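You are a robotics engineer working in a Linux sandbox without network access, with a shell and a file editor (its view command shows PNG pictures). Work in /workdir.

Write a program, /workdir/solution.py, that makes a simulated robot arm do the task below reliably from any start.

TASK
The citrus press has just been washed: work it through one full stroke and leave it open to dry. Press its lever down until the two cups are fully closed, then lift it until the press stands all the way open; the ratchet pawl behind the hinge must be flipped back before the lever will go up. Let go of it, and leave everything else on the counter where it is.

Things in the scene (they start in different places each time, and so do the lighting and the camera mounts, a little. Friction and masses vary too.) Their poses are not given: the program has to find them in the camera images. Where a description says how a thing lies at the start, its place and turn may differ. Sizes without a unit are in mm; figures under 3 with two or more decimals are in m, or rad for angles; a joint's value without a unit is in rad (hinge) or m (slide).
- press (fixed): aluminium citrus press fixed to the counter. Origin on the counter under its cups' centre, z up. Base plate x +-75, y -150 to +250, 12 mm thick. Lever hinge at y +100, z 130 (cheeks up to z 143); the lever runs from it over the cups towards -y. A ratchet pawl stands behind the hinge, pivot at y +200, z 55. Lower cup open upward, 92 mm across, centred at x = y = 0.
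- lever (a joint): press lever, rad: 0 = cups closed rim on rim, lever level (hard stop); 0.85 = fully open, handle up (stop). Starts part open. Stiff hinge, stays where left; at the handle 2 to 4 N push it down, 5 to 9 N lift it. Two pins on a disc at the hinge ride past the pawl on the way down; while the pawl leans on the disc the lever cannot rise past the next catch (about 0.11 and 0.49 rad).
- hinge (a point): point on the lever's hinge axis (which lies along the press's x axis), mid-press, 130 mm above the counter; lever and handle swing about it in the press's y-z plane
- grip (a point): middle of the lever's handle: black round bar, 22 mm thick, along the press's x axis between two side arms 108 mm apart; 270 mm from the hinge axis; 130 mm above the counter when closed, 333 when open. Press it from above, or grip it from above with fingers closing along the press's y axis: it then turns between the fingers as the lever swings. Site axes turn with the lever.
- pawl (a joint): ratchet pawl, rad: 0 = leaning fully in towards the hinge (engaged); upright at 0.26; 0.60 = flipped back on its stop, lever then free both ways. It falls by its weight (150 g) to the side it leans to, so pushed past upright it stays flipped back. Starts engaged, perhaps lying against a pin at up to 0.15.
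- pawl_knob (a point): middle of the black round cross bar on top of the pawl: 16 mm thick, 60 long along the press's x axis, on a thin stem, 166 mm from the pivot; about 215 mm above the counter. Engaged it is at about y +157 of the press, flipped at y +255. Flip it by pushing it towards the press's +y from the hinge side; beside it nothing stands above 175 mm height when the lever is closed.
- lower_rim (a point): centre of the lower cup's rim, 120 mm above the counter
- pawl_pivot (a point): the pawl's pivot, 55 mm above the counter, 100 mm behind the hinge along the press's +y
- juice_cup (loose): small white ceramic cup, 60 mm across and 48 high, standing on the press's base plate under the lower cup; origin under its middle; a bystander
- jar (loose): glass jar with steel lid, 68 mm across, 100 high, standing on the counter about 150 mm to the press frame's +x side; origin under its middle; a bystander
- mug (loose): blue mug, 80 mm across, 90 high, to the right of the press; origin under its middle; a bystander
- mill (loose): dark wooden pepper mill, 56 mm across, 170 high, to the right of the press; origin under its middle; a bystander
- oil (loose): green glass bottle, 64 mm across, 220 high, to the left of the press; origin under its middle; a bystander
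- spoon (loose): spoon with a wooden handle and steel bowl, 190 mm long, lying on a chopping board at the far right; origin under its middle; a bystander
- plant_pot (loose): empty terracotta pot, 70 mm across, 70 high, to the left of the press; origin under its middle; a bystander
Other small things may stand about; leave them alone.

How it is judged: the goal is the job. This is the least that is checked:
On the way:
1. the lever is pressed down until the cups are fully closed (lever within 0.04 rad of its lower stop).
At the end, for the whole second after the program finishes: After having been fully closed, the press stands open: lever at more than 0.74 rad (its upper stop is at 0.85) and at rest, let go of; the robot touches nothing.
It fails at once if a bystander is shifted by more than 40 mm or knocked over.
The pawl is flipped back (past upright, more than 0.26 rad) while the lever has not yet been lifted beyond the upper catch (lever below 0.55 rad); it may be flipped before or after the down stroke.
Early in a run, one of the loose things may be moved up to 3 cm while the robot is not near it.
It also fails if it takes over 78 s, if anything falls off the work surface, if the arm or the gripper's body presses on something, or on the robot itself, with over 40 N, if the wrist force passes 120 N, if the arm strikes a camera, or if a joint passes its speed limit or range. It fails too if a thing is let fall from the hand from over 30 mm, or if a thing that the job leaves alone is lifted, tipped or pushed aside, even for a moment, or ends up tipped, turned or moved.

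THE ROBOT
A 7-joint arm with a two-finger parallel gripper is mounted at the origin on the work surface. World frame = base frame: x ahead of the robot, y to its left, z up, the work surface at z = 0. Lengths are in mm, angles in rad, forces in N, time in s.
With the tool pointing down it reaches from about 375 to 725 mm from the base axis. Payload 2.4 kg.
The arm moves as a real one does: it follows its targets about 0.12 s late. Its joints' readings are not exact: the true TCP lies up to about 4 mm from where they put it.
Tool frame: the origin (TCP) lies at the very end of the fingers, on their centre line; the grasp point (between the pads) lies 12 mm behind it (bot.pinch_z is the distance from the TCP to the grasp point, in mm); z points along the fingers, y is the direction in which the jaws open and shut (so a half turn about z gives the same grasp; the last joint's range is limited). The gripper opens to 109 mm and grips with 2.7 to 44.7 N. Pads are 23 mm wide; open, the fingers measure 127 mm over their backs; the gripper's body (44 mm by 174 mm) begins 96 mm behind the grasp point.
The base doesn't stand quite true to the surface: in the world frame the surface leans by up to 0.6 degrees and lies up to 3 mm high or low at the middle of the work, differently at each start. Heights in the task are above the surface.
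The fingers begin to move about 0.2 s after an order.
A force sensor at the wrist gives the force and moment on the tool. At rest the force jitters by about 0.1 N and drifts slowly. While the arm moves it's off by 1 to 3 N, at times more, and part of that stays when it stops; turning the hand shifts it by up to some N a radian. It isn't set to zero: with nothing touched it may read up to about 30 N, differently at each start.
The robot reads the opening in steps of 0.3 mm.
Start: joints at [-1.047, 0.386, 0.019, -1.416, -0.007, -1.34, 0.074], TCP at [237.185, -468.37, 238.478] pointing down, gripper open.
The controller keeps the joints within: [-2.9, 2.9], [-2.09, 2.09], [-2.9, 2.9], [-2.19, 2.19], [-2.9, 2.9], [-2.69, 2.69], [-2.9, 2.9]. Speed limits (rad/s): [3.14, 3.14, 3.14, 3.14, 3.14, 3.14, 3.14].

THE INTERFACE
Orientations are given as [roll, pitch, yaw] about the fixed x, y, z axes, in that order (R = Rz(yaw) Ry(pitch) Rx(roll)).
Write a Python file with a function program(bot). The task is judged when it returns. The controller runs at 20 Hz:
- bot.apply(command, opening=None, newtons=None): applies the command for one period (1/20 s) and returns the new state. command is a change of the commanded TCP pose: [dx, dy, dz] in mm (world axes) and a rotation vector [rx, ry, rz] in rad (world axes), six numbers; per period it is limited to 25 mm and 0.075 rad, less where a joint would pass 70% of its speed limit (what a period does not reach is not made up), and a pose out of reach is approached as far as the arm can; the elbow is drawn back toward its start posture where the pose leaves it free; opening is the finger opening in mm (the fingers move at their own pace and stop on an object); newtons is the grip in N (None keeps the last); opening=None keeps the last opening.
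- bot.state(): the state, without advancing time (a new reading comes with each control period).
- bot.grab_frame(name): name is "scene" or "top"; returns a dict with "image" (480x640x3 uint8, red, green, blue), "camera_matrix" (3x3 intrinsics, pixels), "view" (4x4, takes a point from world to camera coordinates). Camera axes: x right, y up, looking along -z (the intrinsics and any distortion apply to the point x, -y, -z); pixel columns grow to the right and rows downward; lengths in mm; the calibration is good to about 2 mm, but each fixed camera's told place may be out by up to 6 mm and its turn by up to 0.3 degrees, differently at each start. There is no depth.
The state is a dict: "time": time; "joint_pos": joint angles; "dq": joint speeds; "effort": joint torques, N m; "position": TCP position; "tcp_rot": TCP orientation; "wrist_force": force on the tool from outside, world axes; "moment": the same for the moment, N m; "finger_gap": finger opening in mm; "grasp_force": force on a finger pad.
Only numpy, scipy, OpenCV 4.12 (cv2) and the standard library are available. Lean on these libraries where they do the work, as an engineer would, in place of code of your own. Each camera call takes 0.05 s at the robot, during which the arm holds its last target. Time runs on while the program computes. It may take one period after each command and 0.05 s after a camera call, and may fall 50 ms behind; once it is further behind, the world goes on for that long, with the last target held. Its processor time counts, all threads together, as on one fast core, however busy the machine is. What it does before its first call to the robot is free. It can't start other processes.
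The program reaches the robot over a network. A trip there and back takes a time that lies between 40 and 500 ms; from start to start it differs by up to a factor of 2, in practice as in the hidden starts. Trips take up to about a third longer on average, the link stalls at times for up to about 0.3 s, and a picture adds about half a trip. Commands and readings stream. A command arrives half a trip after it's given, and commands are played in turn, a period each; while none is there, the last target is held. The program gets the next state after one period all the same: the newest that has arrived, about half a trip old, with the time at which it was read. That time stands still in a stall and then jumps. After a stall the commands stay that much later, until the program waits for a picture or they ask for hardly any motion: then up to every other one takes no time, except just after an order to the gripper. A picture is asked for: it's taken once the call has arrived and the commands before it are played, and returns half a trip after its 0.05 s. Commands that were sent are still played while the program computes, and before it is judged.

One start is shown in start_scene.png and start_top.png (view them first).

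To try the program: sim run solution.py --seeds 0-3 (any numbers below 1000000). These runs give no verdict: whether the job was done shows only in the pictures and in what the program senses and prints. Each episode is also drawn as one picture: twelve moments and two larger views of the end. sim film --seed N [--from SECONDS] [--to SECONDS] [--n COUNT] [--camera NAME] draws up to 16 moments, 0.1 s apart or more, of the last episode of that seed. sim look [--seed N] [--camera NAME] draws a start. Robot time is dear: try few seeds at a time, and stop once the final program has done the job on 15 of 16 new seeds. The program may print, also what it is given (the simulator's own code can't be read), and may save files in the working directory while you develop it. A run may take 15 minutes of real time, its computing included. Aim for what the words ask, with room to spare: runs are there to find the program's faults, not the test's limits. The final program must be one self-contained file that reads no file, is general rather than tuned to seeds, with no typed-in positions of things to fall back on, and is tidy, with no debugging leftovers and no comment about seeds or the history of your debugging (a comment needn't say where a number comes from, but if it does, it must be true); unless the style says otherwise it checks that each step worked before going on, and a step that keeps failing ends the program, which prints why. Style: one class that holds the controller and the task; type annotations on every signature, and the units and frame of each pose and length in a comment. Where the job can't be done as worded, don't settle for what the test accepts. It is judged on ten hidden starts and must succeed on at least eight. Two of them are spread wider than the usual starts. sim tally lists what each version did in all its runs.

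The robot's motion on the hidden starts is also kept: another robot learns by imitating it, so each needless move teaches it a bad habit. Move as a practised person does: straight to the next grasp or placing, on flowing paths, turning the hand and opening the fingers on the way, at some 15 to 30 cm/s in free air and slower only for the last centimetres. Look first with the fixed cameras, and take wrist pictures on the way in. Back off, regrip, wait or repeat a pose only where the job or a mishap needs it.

View /workdir/start_scene.png

View /workdir/start_top.png

```bash
cd /workdir; ls -la; sim --help; sim run --help; sim look --help; sim film --help; nproc; python3 -c "import matplotlib; print(matplotlib.__version__)"
```

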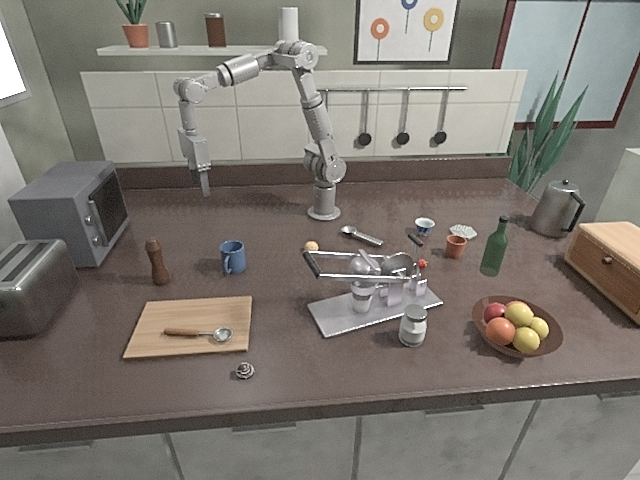

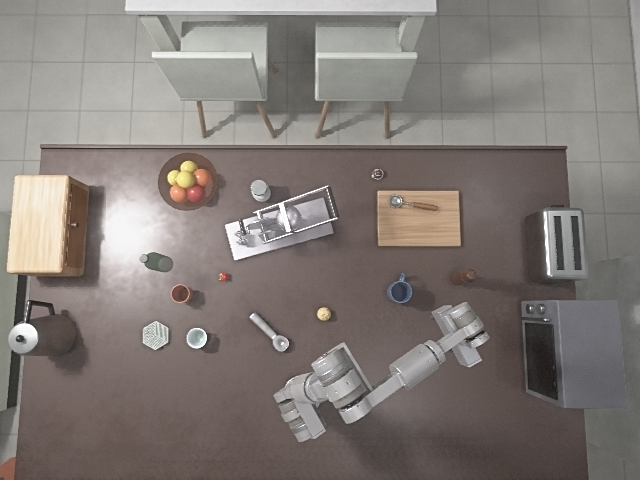

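```text
total 836
drwxr-xr-x  3 agent agent   4096 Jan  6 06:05 .
drwxr-xr-x 23 root  root    4096 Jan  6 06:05 ..
drwxr-xr-x  2 agent agent   4096 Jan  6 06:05 pics
-rw-r--r--  1 agent agent 460041 Jan  1  1970 start_scene.png
-rw-r--r--  1 agent agent 378293 Jan  1  1970 start_top.png
usage: sim [-h] {run,look,film,tally} ...

positional arguments:
  {run,look,film,tally}

options:
  -h, --help            show this help message and exit
usage: sim run [-h] [--seeds SEEDS] [--film] program

positional arguments:
  program

options:
  -h, --help     show this help message and exit
  --seeds SEEDS
  --film
usage: sim look [-h] [--seed SEED] [--camera CAMERA]

options:
  -h, --help       show this help message and exit
  --seed SEED
  --camera CAMERA
usage: sim film [-h] [--seed SEED] [--from START] [--to STOP] [--n N]
                [--camera CAMERA]

options:
  -h, --help       show this help message and exit
  --seed SEED
  --from START
  --to STOP
  --n N
  --camera CAMERA
4
Traceback (most recent call last):
  File "<string>", line 1, in <module>
    import matplotlib; print(matplotlib.__version__)
    ^^^^^^^^^^^^^^^^^
ModuleNotFoundError: No module named 'matplotlib'
```

```bash
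cd /workdir; mkdir -p data; cat > grab.py <<'E'
import numpy as np, pickle, os, time
def program(bot):
    s=bot.state(); print(s)
    d={n:bot.grab_frame(n) for n in ("scene","top")}
    d2={n:bot.grab_frame(n) for n in ("scene","top")}
    print([a for a in dir(bot) if not a.startswith('_')], bot.pinch_z)
    for n in d: print(n,{k:(v if k!='image' else v.shape) for k,v in d[n].items()})
    print(bot.state()['time'])
    k=len(os.listdir('/workdir/data'))
    pickle.dump((d,d2,s),open(f'/workdir/data/{k:03d}.pkl','wb'))
E
time sim run grab.py --seeds 0; ls data pics; sim look --seed 1; ls pics; sim tally
```

```text
seed 0: ran (2.08 s)
  peaks (forces smoothed over 0.04 s; joint_speed as a share of its limit): {'wrist_N': 0.06, 'joint_speed': 0.0}
  printed:
    {'time': 0.0, 'joint_pos': array([-1.04470641,  0.38573058,  0.02188074, -1.41927338, -0.00553794,
           -1.33793677,  0.07300071]), 'dq': array([-0.00160139, -0.00123414, -0.0012797 , -0.00027837,  0.00086327,
            0.00259125, -0.00051363]), 'effort': array([-1.57832966e-01, -2.39784717e+01, -1.06270488e+00,  8.48430346e+00,
           -3.66325494e-01, -1.57745899e-02,  5.24694068e-03]), 'position': array([ 239.71919511, -466.46213841,  237.27137049]), 'tcp_rot': array([-3.13884704e+00,  1.46164881e-03, -1.09614508e+00]), 'wrist_force': array([  7.18008809,  13.85198085, -23.20537481]), 'moment': array([ 0.41788515, -0.02898749,  0.10886051]), 'grasp_force': 0.0, 'finger_gap': 108.864}
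    ['MotionError', 'apply', 'grab_frame', 'pinch_z', 'state'] 11.5
    scene {'image': (480, 640, 3), 'camera_matrix': array([[380.032701  ,   0.        , 321.09761908],
           [  0.        , 380.032701  , 238.12308967],
           [  0.        ,   0.        ,   1.        ]]), 'view': array([[ 1.12929041e-01,  9.93536088e-01,  1.15357612e-02,
            -6.17256233e+00],
           [-5.35018023e-01,  5.10207740e-02,  8.43298640e-01,
             1.16587550e+02],
           [ 8.37259068e-01, -1.01404746e-01,  5.37321440e-01,
            -1.71469470e+03],
           [ 0.00000000e+00,  0.00000000e+00,  0.00000000e+00,
             1.00000000e+00]])}
    top {'image': (480, 640, 3), 'camera_matrix': array([[449.60671353,   0.        , 321.3287017 ],
           [  0.        , 449.60671353, 249.48293263],
           [  0.        ,   0.        ,   1.        ]]), 'view': array([[-7.33780588e-03, -9.99962640e-01, -4.56900543e-03,
            -6.44632700e+01],
           [ 9.93249241e-01, -7.81736083e-03,  1.15736052e-01,
            -5.39136448e+02],
           [-1.15767445e-01, -3.68891249e-03,  9.93269495e-01,
            -1.66897239e+03],
           [ 0.00000000e+00,  0.00000000e+00,  0.00000000e+00,
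             1.00000000e+00]])}
    0.7417
1 run
data:
000.pkl

pics:
picture: /workdir/pics/look_1.png
look_1.png
version 1, grab.py: 1 runs, on seeds 0; peak wrist force 0 N, highest fall 0 mm, largest shift of a thing to be left alone 0 mm
The program as it stands hasn't run.

real	0m11.074s
user	0m0.062s
sys	0m0.009s
```

```bash
cd /workdir; cat > grab.py <<'E'
import numpy as np, pickle, os, time
def program(bot):
    s=bot.state()
    d={n:bot.grab_frame(n) for n in ("scene","top")}
    d2={n:bot.grab_frame(n) for n in ("scene","top")}
    k=len(os.listdir('/workdir/data'))
    print(k,bot.state()['time'])
    pickle.dump((d,d2,s),open(f'/workdir/data/{k:03d}.pkl','wb'))
E
time sim run grab.py --seeds 1-11; ls data pics
```

View /workdir/pics/look_1.png

```text
seed 1: ran (1.88 s)
  peaks (forces smoothed over 0.04 s; joint_speed as a share of its limit): {'wrist_N': 0.04, 'joint_speed': 0.0}
  printed:
    1 0.55
seed 2: ran (2.07 s)
  peaks (forces smoothed over 0.04 s; joint_speed as a share of its limit): {'wrist_N': 0.13, 'joint_speed': 0.0}
  printed:
    3 0.725
seed 3: ran (2.19 s)
  peaks (forces smoothed over 0.04 s; joint_speed as a share of its limit): {'wrist_N': 0.1, 'joint_speed': 0.0}
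  printed:
    2 0.8333
seed 4: ran (2.23 s)
  peaks (forces smoothed over 0.04 s; joint_speed as a share of its limit): {'wrist_N': 0.03, 'joint_speed': 0.0}
  printed:
    4 0.8583
seed 5: ran (1.97 s)
  peaks (forces smoothed over 0.04 s; joint_speed as a share of its limit): {'wrist_N': 0.06, 'joint_speed': 0.0}
  printed:
    5 0.6333
seed 6: ran (2.05 s)
  peaks (forces smoothed over 0.04 s; joint_speed as a share of its limit): {'wrist_N': 0.03, 'joint_speed': 0.0}
  printed:
    7 0.7083
seed 7: ran (1.93 s)
  peaks (forces smoothed over 0.04 s; joint_speed as a share of its limit): {'wrist_N': 0.2, 'joint_speed': 0.0}
  printed:
    6 0.6
seed 8: ran (1.88 s)
  peaks (forces smoothed over 0.04 s; joint_speed as a share of its limit): {'wrist_N': 0.04, 'joint_speed': 0.0}
  printed:
    8 0.55
seed 9: ran (2.02 s)
  peaks (forces smoothed over 0.04 s; joint_speed as a share of its limit): {'wrist_N': 0.04, 'joint_speed': 0.0}
  printed:
    9 0.675
seed 10: ran (2.22 s)
  peaks (forces smoothed over 0.04 s; joint_speed as a share of its limit): {'wrist_N': 0.03, 'joint_speed': 0.0}
  printed:
    11 0.8583
seed 11: ran (2.1 s)
  peaks (forces smoothed over 0.04 s; joint_speed as a share of its limit): {'wrist_N': 0.02, 'joint_speed': 0.0}
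  printed:
    10 0.75
11 run
data:
000.pkl
001.pkl
002.pkl
003.pkl
004.pkl
005.pkl
006.pkl
007.pkl
008.pkl
009.pkl
010.pkl
011.pkl

pics:
look_1.png

real	0m42.055s
user	0m0.063s
sys	0m0.031s
```

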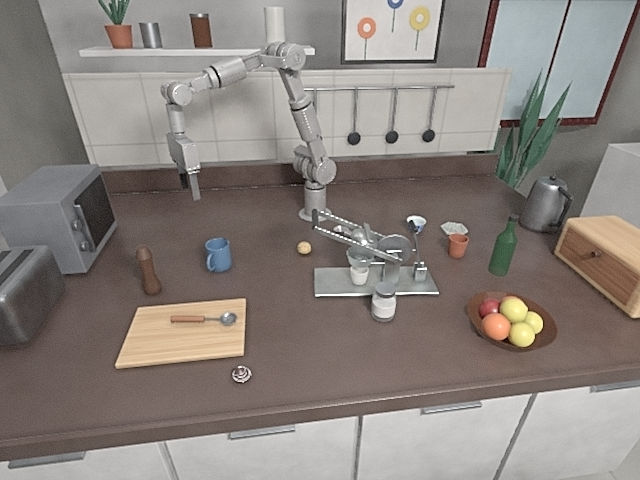

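```bash
cd /workdir; cat > crops.py <<'E'
import pickle,glob,cv2,numpy as np
def proj(f,P):
    P=np.atleast_2d(P).astype(float);c=P@f['view'][:3,:3].T+f['view'][:3,3];c=c*[1,-1,-1];u=c@f['camera_matrix'].T;return u[:,:2]/u[:,2:]
for cam in('scene','top'):
    t=[]
    for p in sorted(glob.glob('data/*.pkl'))[:12]:
        f=pickle.load(open(p,'rb'))[0][cam]
        u=proj(f,[560,100,100])[0]
        c=cv2.getRectSubPix(f['image'],(200,150),(round(u[0])+.5,round(u[1])+.5))
        t.append(cv2.resize(c,None,fx=2.5,fy=2.5,interpolation=cv2.INTER_CUBIC)[:,:,::-1])
    cv2.imwrite(f'pics/c_{cam}.png',np.vstack([np.hstack(t[i:i+3]) for i in range(0,12,3)]))
E
python3 crops.py
```

View /workdir/pics/c_scene.png

View /workdir/pics/c_top.png

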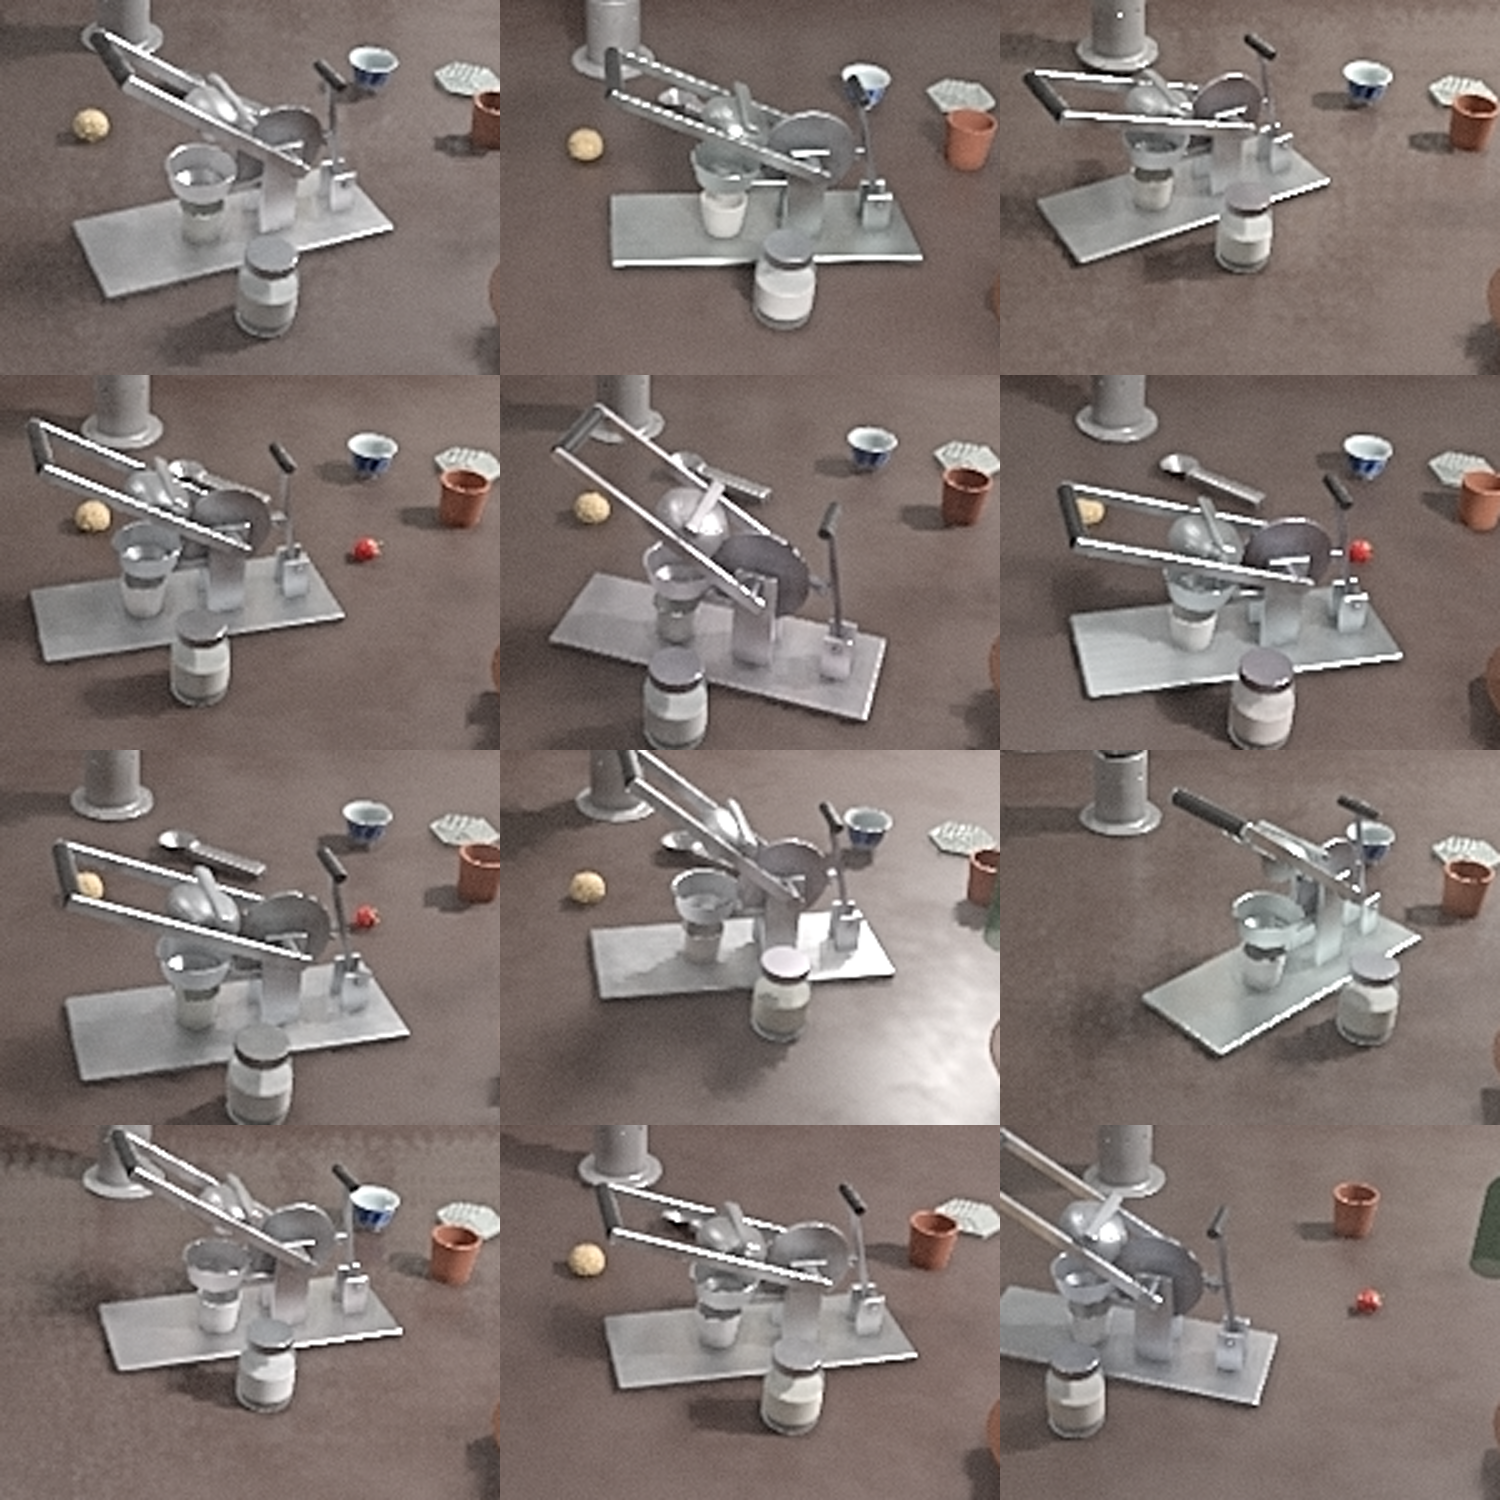

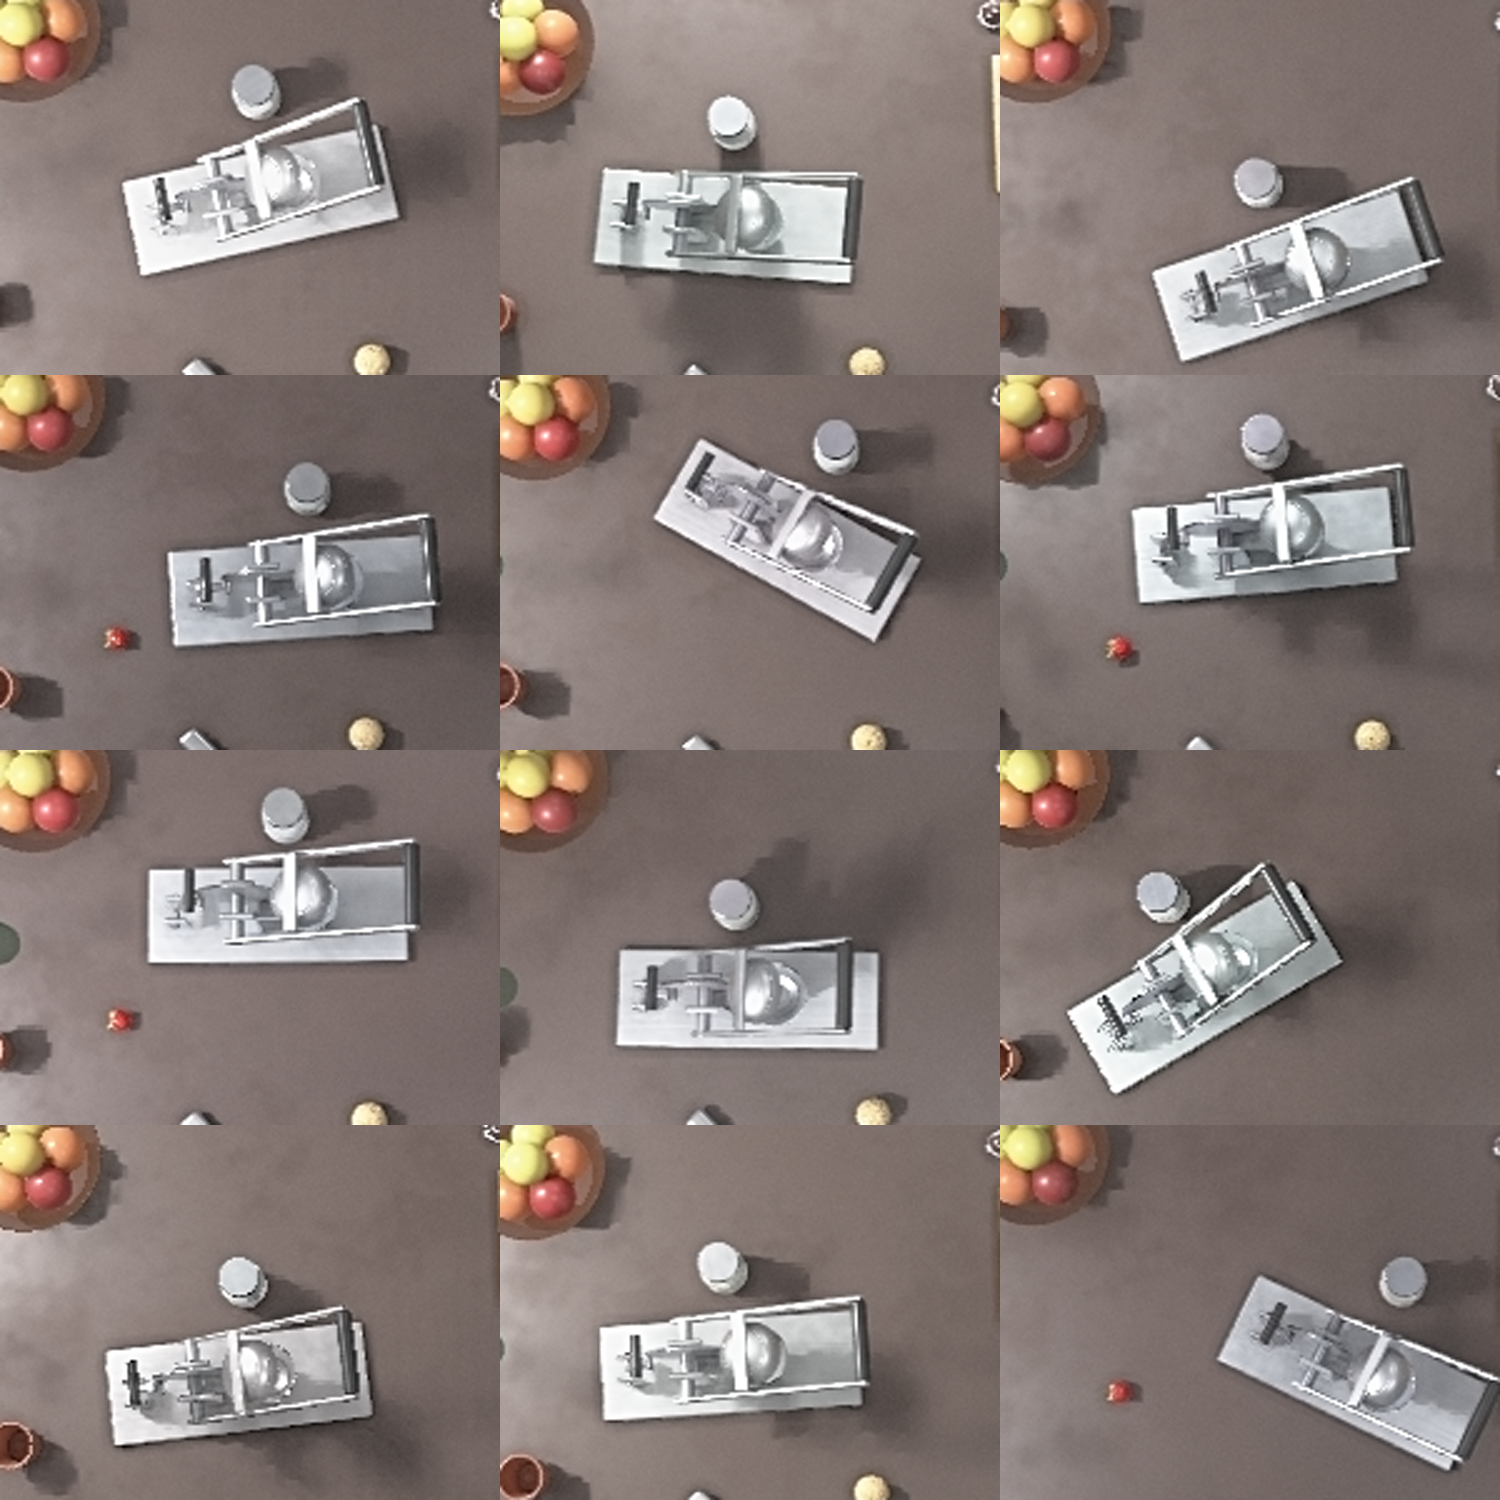

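```bash
cd /workdir; cat > z.py <<'E'
import pickle,cv2,numpy as np
t=[]
for k,cam,c in((1,'scene',(375,255)),(5,'scene',(385,275)),(1,'top',None),(7,'top',None)):
    f=pickle.load(open(f'data/{k:03d}.pkl','rb'))[0][cam]
    if c is None:
        p=f['view']@[550,100,100,1];u=f['camera_matrix']@(p[:3]*[1,-1,-1]);c=np.round(u[:2]/u[2])
    im=cv2.getRectSubPix(f['image'],(151,111),(float(c[0]),float(c[1])))
    t.append(cv2.resize(im,None,fx=6,fy=6,interpolation=cv2.INTER_CUBIC)[:,:,::-1])
cv2.imwrite('pics/z.png',np.vstack([np.hstack(t[:2]),np.hstack(t[2:])]))
for k in range(12):
    d=pickle.load(open(f'data/{k:03d}.pkl','rb'))[0]
    print([np.round(np.linalg.inv(d[c]['view'])[:3,3]) for c in d],[d[c]['camera_matrix'][0,0].round() for c in d], d['top'].keys())
E
python3 z.py; sim look --seed 1 --camera foo
```

View /workdir/pics/z.png

```text
[array([1499., -174.,  823.]), array([ 342.,  -75., 1720.])] [np.float64(380.0), np.float64(450.0)] dict_keys(['image', 'camera_matrix', 'view'])
[array([1508., -190.,  775.]), array([ 338.,  -54., 1740.])] [np.float64(380.0), np.float64(450.0)] dict_keys(['image', 'camera_matrix', 'view'])
[array([1509., -181.,  816.]), array([ 331.,  -60., 1740.])] [np.float64(380.0), np.float64(450.0)] dict_keys(['image', 'camera_matrix', 'view'])
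[array([1516., -169.,  807.]), array([ 332.,  -50., 1743.])] [np.float64(380.0), np.float64(450.0)] dict_keys(['image', 'camera_matrix', 'view'])
[array([1519., -152.,  805.]), array([ 335.,  -65., 1746.])] [np.float64(380.0), np.float64(450.0)] dict_keys(['image', 'camera_matrix', 'view'])
[array([1505., -188.,  805.]), array([ 334.,  -58., 1729.])] [np.float64(380.0), np.float64(450.0)] dict_keys(['image', 'camera_matrix', 'view'])
[array([1489., -193.,  787.]), array([ 313.,  -78., 1723.])] [np.float64(380.0), np.float64(450.0)] dict_keys(['image', 'camera_matrix', 'view'])
[array([1506., -176.,  809.]), array([ 373.,  -72., 1735.])] [np.float64(380.0), np.float64(450.0)] dict_keys(['image', 'camera_matrix', 'view'])
[array([1535., -169.,  778.]), array([ 362.,  -45., 1734.])] [np.float64(380.0), np.float64(450.0)] dict_keys(['image', 'camera_matrix', 'view'])
[array([1511., -159.,  787.]), array([ 346.,  -49., 1743.])] [np.float64(380.0), np.float64(450.0)] dict_keys(['image', 'camera_matrix', 'view'])
[array([1490., -150.,  808.]), array([ 324.,  -57., 1745.])] [np.float64(380.0), np.float64(450.0)] dict_keys(['image', 'camera_matrix', 'view'])
[array([1507., -167.,  800.]), array([ 373.,  -71., 1751.])] [np.float64(380.0), np.float64(450.0)] dict_keys(['image', 'camera_matrix', 'view'])
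refused: cameras: scene, top
```

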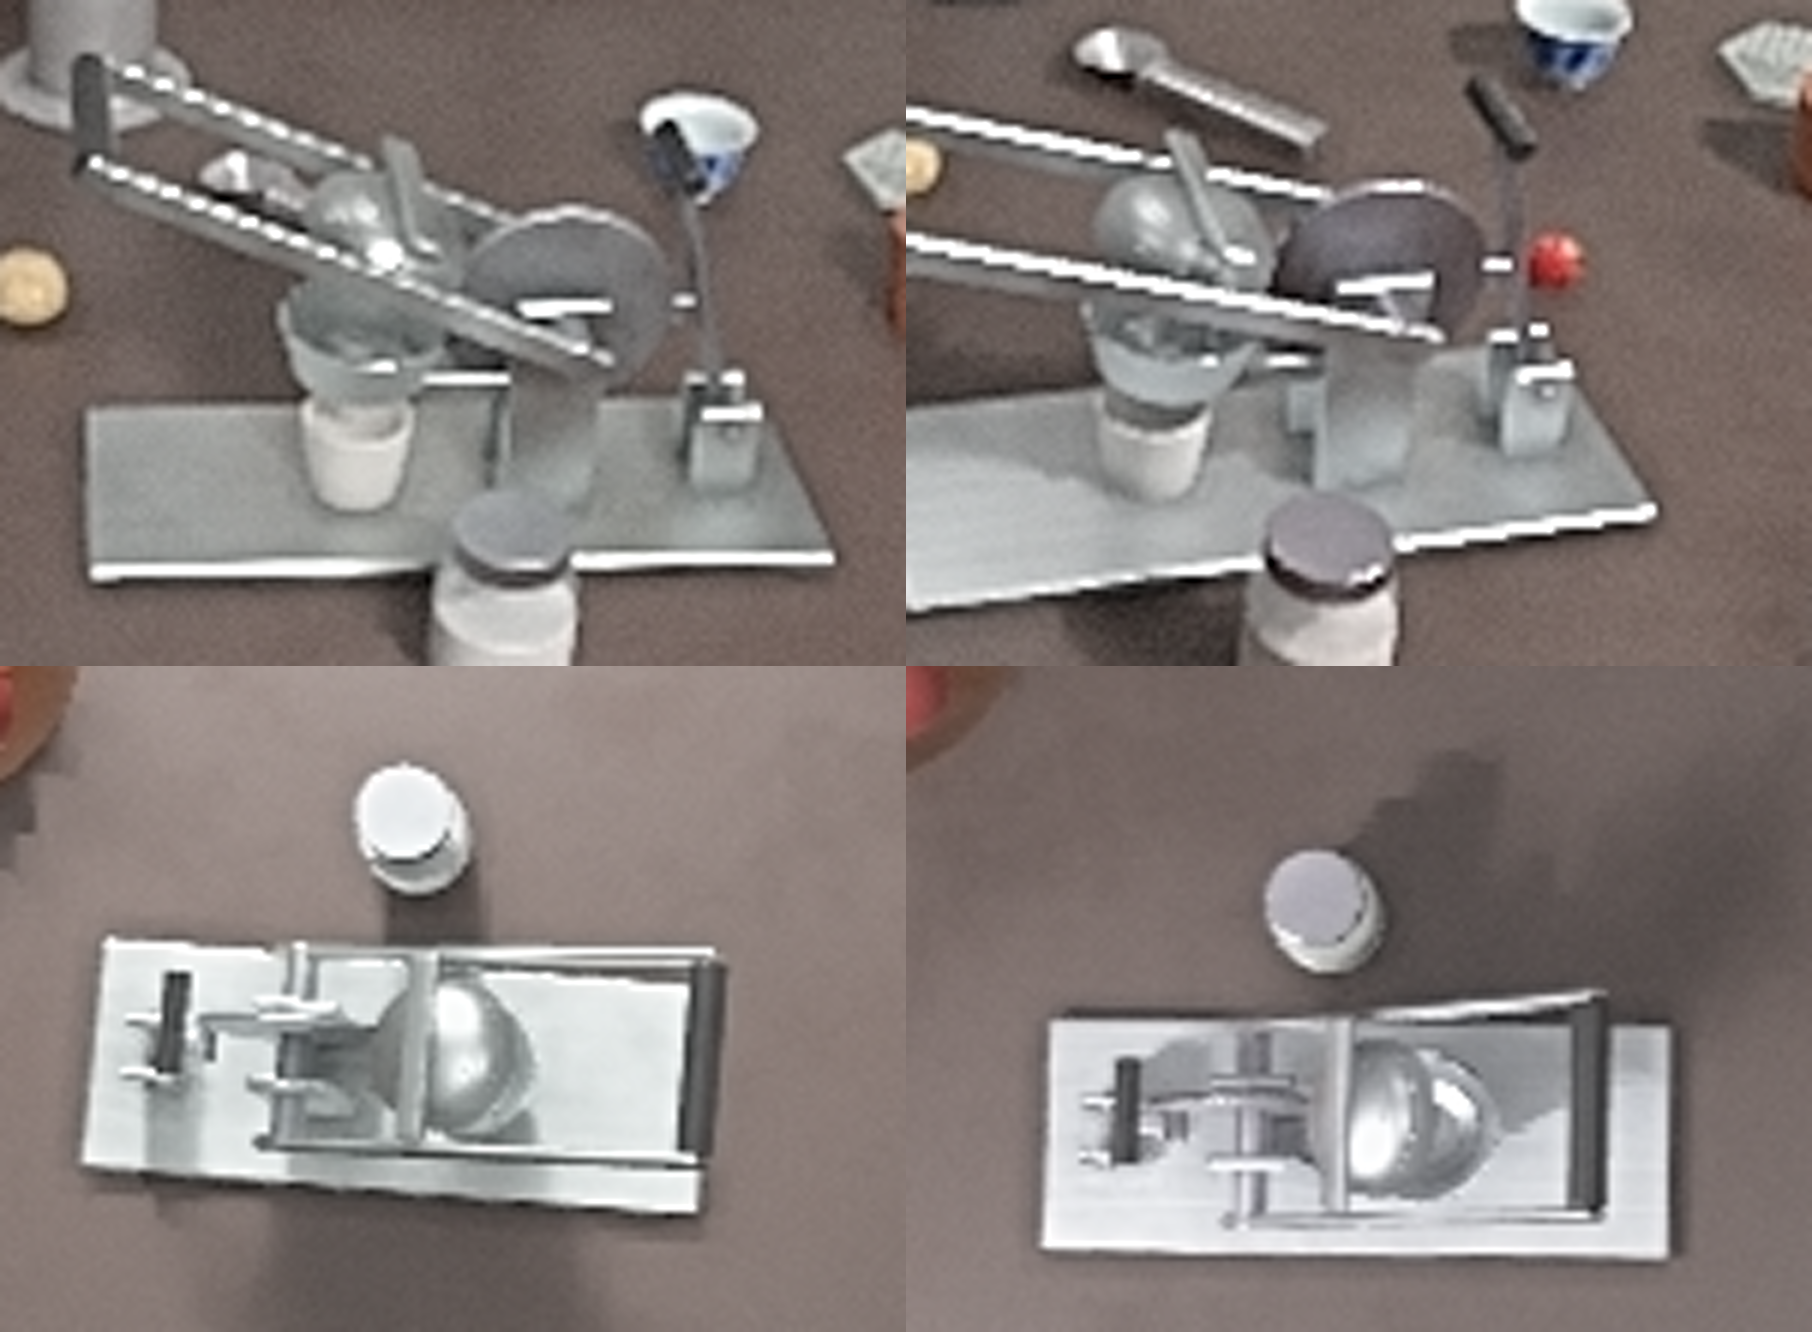

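```bash
cd /workdir; cat > vis.py <<'E'
import cv2, numpy as np
from scipy.ndimage import map_coordinates
from scipy.optimize import least_squares
from scipy.spatial.transform import Rotation

PLATE = np.array([[-75,-150,12],[75,-150,12],[75,250,12],[-75,250,12]],float)
def prep(f):
    g=np.log(cv2.GaussianBlur(cv2.cvtColor(f['image'],cv2.COLOR_RGB2GRAY).astype(np.float32),(0,0),.6)+10)
    return dict(g=g,P=f['camera_matrix']@np.diag([1,-1,-1.])@f['view'][:3],image=f['image'])
def world(pose,p):
    c,s=np.cos(pose[2]),np.sin(pose[2])
    return np.asarray(p,float)@np.array([[c,s,0],[-s,c,0],[0,0,1]])+[pose[0],pose[1],0]
def proj(v,p):
    h=p@v['P'][:,:3].T+v['P'][:,3]; return h[...,:2]/h[...,2:]
def samp(v,uv): return map_coordinates(v['g'],[uv[...,1],uv[...,0]],order=1,mode='nearest')
def coarse(views):
    cell=6.; o=np.array([150.,-700.]); 
    xs,ys=np.meshgrid(np.arange(150,950,cell),np.arange(-700,700,cell))
    grid=np.stack([xs,ys,np.full_like(xs,12)],-1)
    C=0
    for v in views:
        uv=proj(v,grid).astype(np.float32)
        r=cv2.remap(v['g'],uv,None,cv2.INTER_LINEAR,borderMode=cv2.BORDER_REPLICATE)
        C=C+np.tanh((cv2.GaussianBlur(r,(0,0),.8)-cv2.GaussianBlur(r,(0,0),3))/.08)
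    kx,ky=np.meshgrid(*[np.arange(-40,41)*cell]*2)
    best=[]
    for yaw in np.radians(np.arange(-90,90,3)):
        c,s=np.cos(yaw),np.sin(yaw)
        d=np.maximum(abs(c*kx+s*ky)-75,abs(-s*kx+c*ky)-200)
        k=-d*np.exp(-.5*(d/9)**2); k/=abs(k).sum()
        R=cv2.filter2D(C,-1,k.astype(np.float32),borderType=cv2.BORDER_CONSTANT)
        _,m,_,(j,i)=cv2.minMaxLoc(R)
        best.append((m,xs[i,j],ys[i,j],yaw))
    best.sort(reverse=True)
    other=[b[0] for b in best if np.hypot(b[1]-best[0][1],b[2]-best[0][2])>80 or abs(b[3]-best[0][3])>.3]
    m,x,y,yaw=best[0]
    return [np.array([x+50*np.sin(a),y-50*np.cos(a),a]) for a in(yaw,yaw+np.pi)],m,other[0]
def fine(views,pose):
    nxt=np.roll(PLATE,-1,0)
    pts=[];out=[]
    for a,b in zip(PLATE,nxt):
        L=np.linalg.norm(b-a);n=int(L/8)
        pts.append(np.linspace(a,b,n)[1:-1]);out.append(np.tile((b-a)/L,(n-2,1)))
    pts=np.vstack(pts);tan=np.vstack(out)
    x=np.r_[pose,0,0,0,0]
    for reach in(5,3,2):
        obs=[]
        for v,sh in zip(views,x[3:].reshape(2,2)):
            uv=proj(v,world(x,pts));t=proj(v,world(x,pts+tan))-uv
            n=np.c_[-t[:,1],t[:,0]];n/=np.linalg.norm(n,axis=1)[:,None]
            s=np.arange(-reach,reach+.01,.2)
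            q=uv[:,None]+sh+s[None,:,None]*n[:,None]
            fall=samp(v,q-.7*n[:,None])-samp(v,q+.7*n[:,None])
            i=fall.argmax(1);ok=(fall.max(1)>.12)&(i>0)&(i<len(s)-1)
            obs.append((pts[ok],q[np.arange(len(i)),i][ok],n[ok]))
        def res(x):
            r=[((proj(v,world(x,p))+sh-q)*n).sum(1) for v,sh,(p,q,n) in zip(views,x[3:].reshape(2,2),obs)]
            return np.concatenate(r+[x[3:]*.03])
        sol=least_squares(res,x,loss='cauchy',f_scale=.5,x_scale=[4,4,.02,1,1,1,1]);x=sol.x
    return x,(abs(sol.fun[:-4])<1).sum()/len(pts)/2,obs
def lever(th,r,x,up=0):
    th=np.asarray(th,float);return np.stack([x+0*th,100-r*np.cos(th)+up*np.sin(th),130+r*np.sin(th)+up*np.cos(th)],-1)
def pawl(q,x):
    a=np.asarray(q,float)-.26;return np.stack([x+0*a,200+166*np.sin(a),55+166*np.cos(a)],-1)
def bar(v,pose,a,b,rad,sign):
    a,b=world(pose,a),world(pose,b)
    ua,ub=proj(v,a),proj(v,b)
    t=ub-ua;n=t[:,::-1]*[-1,1]/np.linalg.norm(t,axis=1)[:,None]
    px=np.linalg.norm(v['P'][:2,:3]@np.zeros(3))
    depth=((a+b)/2)@v['P'][2,:3]+v['P'][2,3]
    w=(rad*v['f']/depth)[:,None]*n
    line=np.linspace(ua,ub,16)
    core=np.mean([samp(v,line+k*w) for k in(-.55,0,.55)],0)
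    fl=[sign*(core-samp(v,line+k*(w+1.3*n))) for k in(-1,1)]
    return np.mean(np.tanh(np.array(fl)/.4),(0,1))
E
cat > t1.py <<'E'
from vis import *
import pickle,glob,time
T={0:[],1:[]}
for p in sorted(glob.glob('data/*.pkl')):
    d=pickle.load(open(p,'rb'))[0]
    t0=time.process_time()
    V=[prep(d[c]) for c in('scene','top')]
    for v,c in zip(V,('scene','top')): v['f']=d[c]['camera_matrix'][0,0]
    c,m,o=coarse(V);t1=time.process_time()
    x,inl,obs=fine(V,c[0]);t2=time.process_time()
    for v,sh in zip(V,x[3:].reshape(2,2)): v['P'][:2]+=np.outer(sh,v['P'][2])
    th=np.arange(-.05,.9,.004);q=np.arange(-.05,.66,.01)
    H=[bar(v,x,lever(th,270,-48),lever(th,270,48),11,-1) for v in V]
    A=[sum(bar(V[0],x,lever(th,130,s,8),lever(th,260,s,8),3,1) for s in(k,)) for k in(-54,54)]
    K=[bar(v,x,pawl(q,-27),pawl(q,27),8,-1) for v in V]
    f=lambda S,g:' '.join(f'{g[s.argmax()]:.3f}({s.max():.2f})' for s in S)
    print(p[5:8],f'{m:.2f} {o:.2f}',np.round(x,2),f'{inl:.2f} H',f(H,th),'A',f(A,th),'K',f(K,q),f'{t1-t0:.2f} {t2-t1:.2f}')
    a=th[(sum(H)+sum(A)).argmax()];b=q[sum(K).argmax()]
    for i,v in enumerate(V):
        c0=np.round(proj(v,world(x,[0,40,120])));S=4
        im=cv2.resize(cv2.getRectSubPix(v['image'],(161,121),tuple(c0)),None,fx=S,fy=S,interpolation=cv2.INTER_CUBIC)[:,:,::-1].copy()
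        def L(P,col): cv2.polylines(im,[np.round(((proj(v,world(x,np.array(P)))-c0+[80,60]+.5)*S-.5)*8).astype(np.int32)],False,col,1,cv2.LINE_AA,3)
        L(np.r_[PLATE,PLATE[:1]],(0,255,0));L([lever(a,0,-54),lever(a,270,-54),lever(a,270,54),lever(a,0,54)],(0,0,255));L([pawl(b,-30),pawl(b,30)],(0,255,255))
        L(lever(np.linspace(0,6.3,40),55,12),(255,0,0))
        T[i].append(im)
cv2.imwrite('pics/o.png',np.vstack([np.hstack(T[i][j:j+3]) for j in (0,3) for i in(0,1)]))
E
python3 t1.py
```

View /workdir/pics/o.png

```text
000 0.79 0.55 [ 5.7144e+02  4.1410e+01  2.2000e-01 -1.0400e+00 -5.9300e+00 -2.2000e-01
  2.6900e+00] 0.81 H 0.618(0.73) 0.622(0.67) A 0.642(0.83) 0.638(0.80) K 0.030(0.88) 0.040(0.93) 0.29 0.07
001 0.64 0.59 [ 5.6176e+02  2.1670e+02 -1.0000e-01 -4.4020e+01 -3.7200e+00  3.1830e+01
  1.3270e+01] 0.78 H 0.650(0.30) 0.258(0.85) A 0.414(0.70) 0.382(0.71) K -0.050(0.19) 0.210(0.52) 0.27 0.10
002 1.19 0.79 [ 4.6217e+02  1.0870e+01  3.4000e-01 -4.3900e+00  7.7000e-01  4.8300e+00
  2.2300e+00] 0.78 H 0.322(0.83) 0.526(0.63) A 0.350(0.95) 0.342(0.94) K -0.020(0.95) 0.000(0.87) 0.29 0.07
003 1.12 0.76 [ 5.3326e+02 -1.7970e+01  9.0000e-02 -1.3700e+00 -6.8000e-01  1.6800e+00
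  3.8000e-01] 0.84 H 0.506(0.66) 0.434(0.66) A 0.546(0.94) 0.534(0.92) K 0.060(0.92) 0.070(0.89) 0.31 0.06
004 1.16 0.74 [ 5.9344e+02 -4.5800e+00 -4.9000e-01  3.5700e+00 -3.3600e+00 -3.0600e+00
  2.7100e+00] 0.82 H -0.014(0.09) 0.566(0.76) A 0.578(0.79) 0.554(0.93) K 0.080(0.50) 0.090(0.92) 0.31 0.07
005 1.18 0.66 [ 6.1742e+02  5.9570e+01  8.0000e-02 -1.0240e+01 -2.4800e+00  7.0100e+00
  4.2100e+00] 0.84 H 0.282(0.64) 0.306(0.35) A 0.322(0.95) 0.302(0.94) K -0.020(0.84) -0.010(0.90) 0.31 0.07
006 1.20 0.57 [ 6.1962e+02  1.7750e+01  4.0000e-02  4.5000e-01 -2.9700e+00  1.1000e-01
  1.8800e+00] 0.80 H 0.402(0.61) 0.262(0.55) A 0.438(0.94) 0.422(0.93) K -0.030(0.86) -0.020(0.91) 0.29 0.05
007 1.19 0.58 [494.66  93.79   0.   -10.21  -2.93   8.99   6.1 ] 0.86 H 0.670(0.65) 0.678(0.84) A 0.714(0.82) 0.694(0.76) K -0.030(0.90) -0.010(0.88) 0.30 0.08
008 0.94 0.64 [ 5.3942e+02  1.4729e+02  5.6000e-01 -5.8600e+00 -3.5000e-01  4.2000e+00
  5.5600e+00] 0.84 H 0.662(0.87) 0.642(0.75) A 0.566(0.37) 0.674(0.51) K 0.010(0.89) 0.030(0.91) 0.31 0.08
009 1.12 0.63 [ 4.8403e+02  1.2434e+02  9.0000e-02 -1.4770e+01 -3.4100e+00  1.2290e+01
  4.8000e+00] 0.84 H 0.574(0.73) 0.558(0.89) A 0.586(0.84) 0.574(0.74) K 0.040(0.89) 0.050(0.95) 0.31 0.08
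010 1.09 0.65 [ 5.0477e+02  1.1910e+02  5.0000e-02 -1.1710e+01  3.8000e-01  8.8300e+00
  3.4900e+00] 0.82 H 0.330(0.62) 0.214(0.72) A 0.370(0.87) 0.354(0.94) K -0.020(0.91) -0.020(0.87) 0.32 0.09
011 1.31 0.76 [ 4.7023e+02 -1.2855e+02 -4.2000e-01  9.4700e+00 -1.3100e+00 -7.5900e+00
  2.0900e+00] 0.81 H 0.842(0.09) 0.518(0.58) A 0.530(0.77) 0.510(0.78) K 0.070(0.33) 0.090(0.87) 0.32 0.10
```

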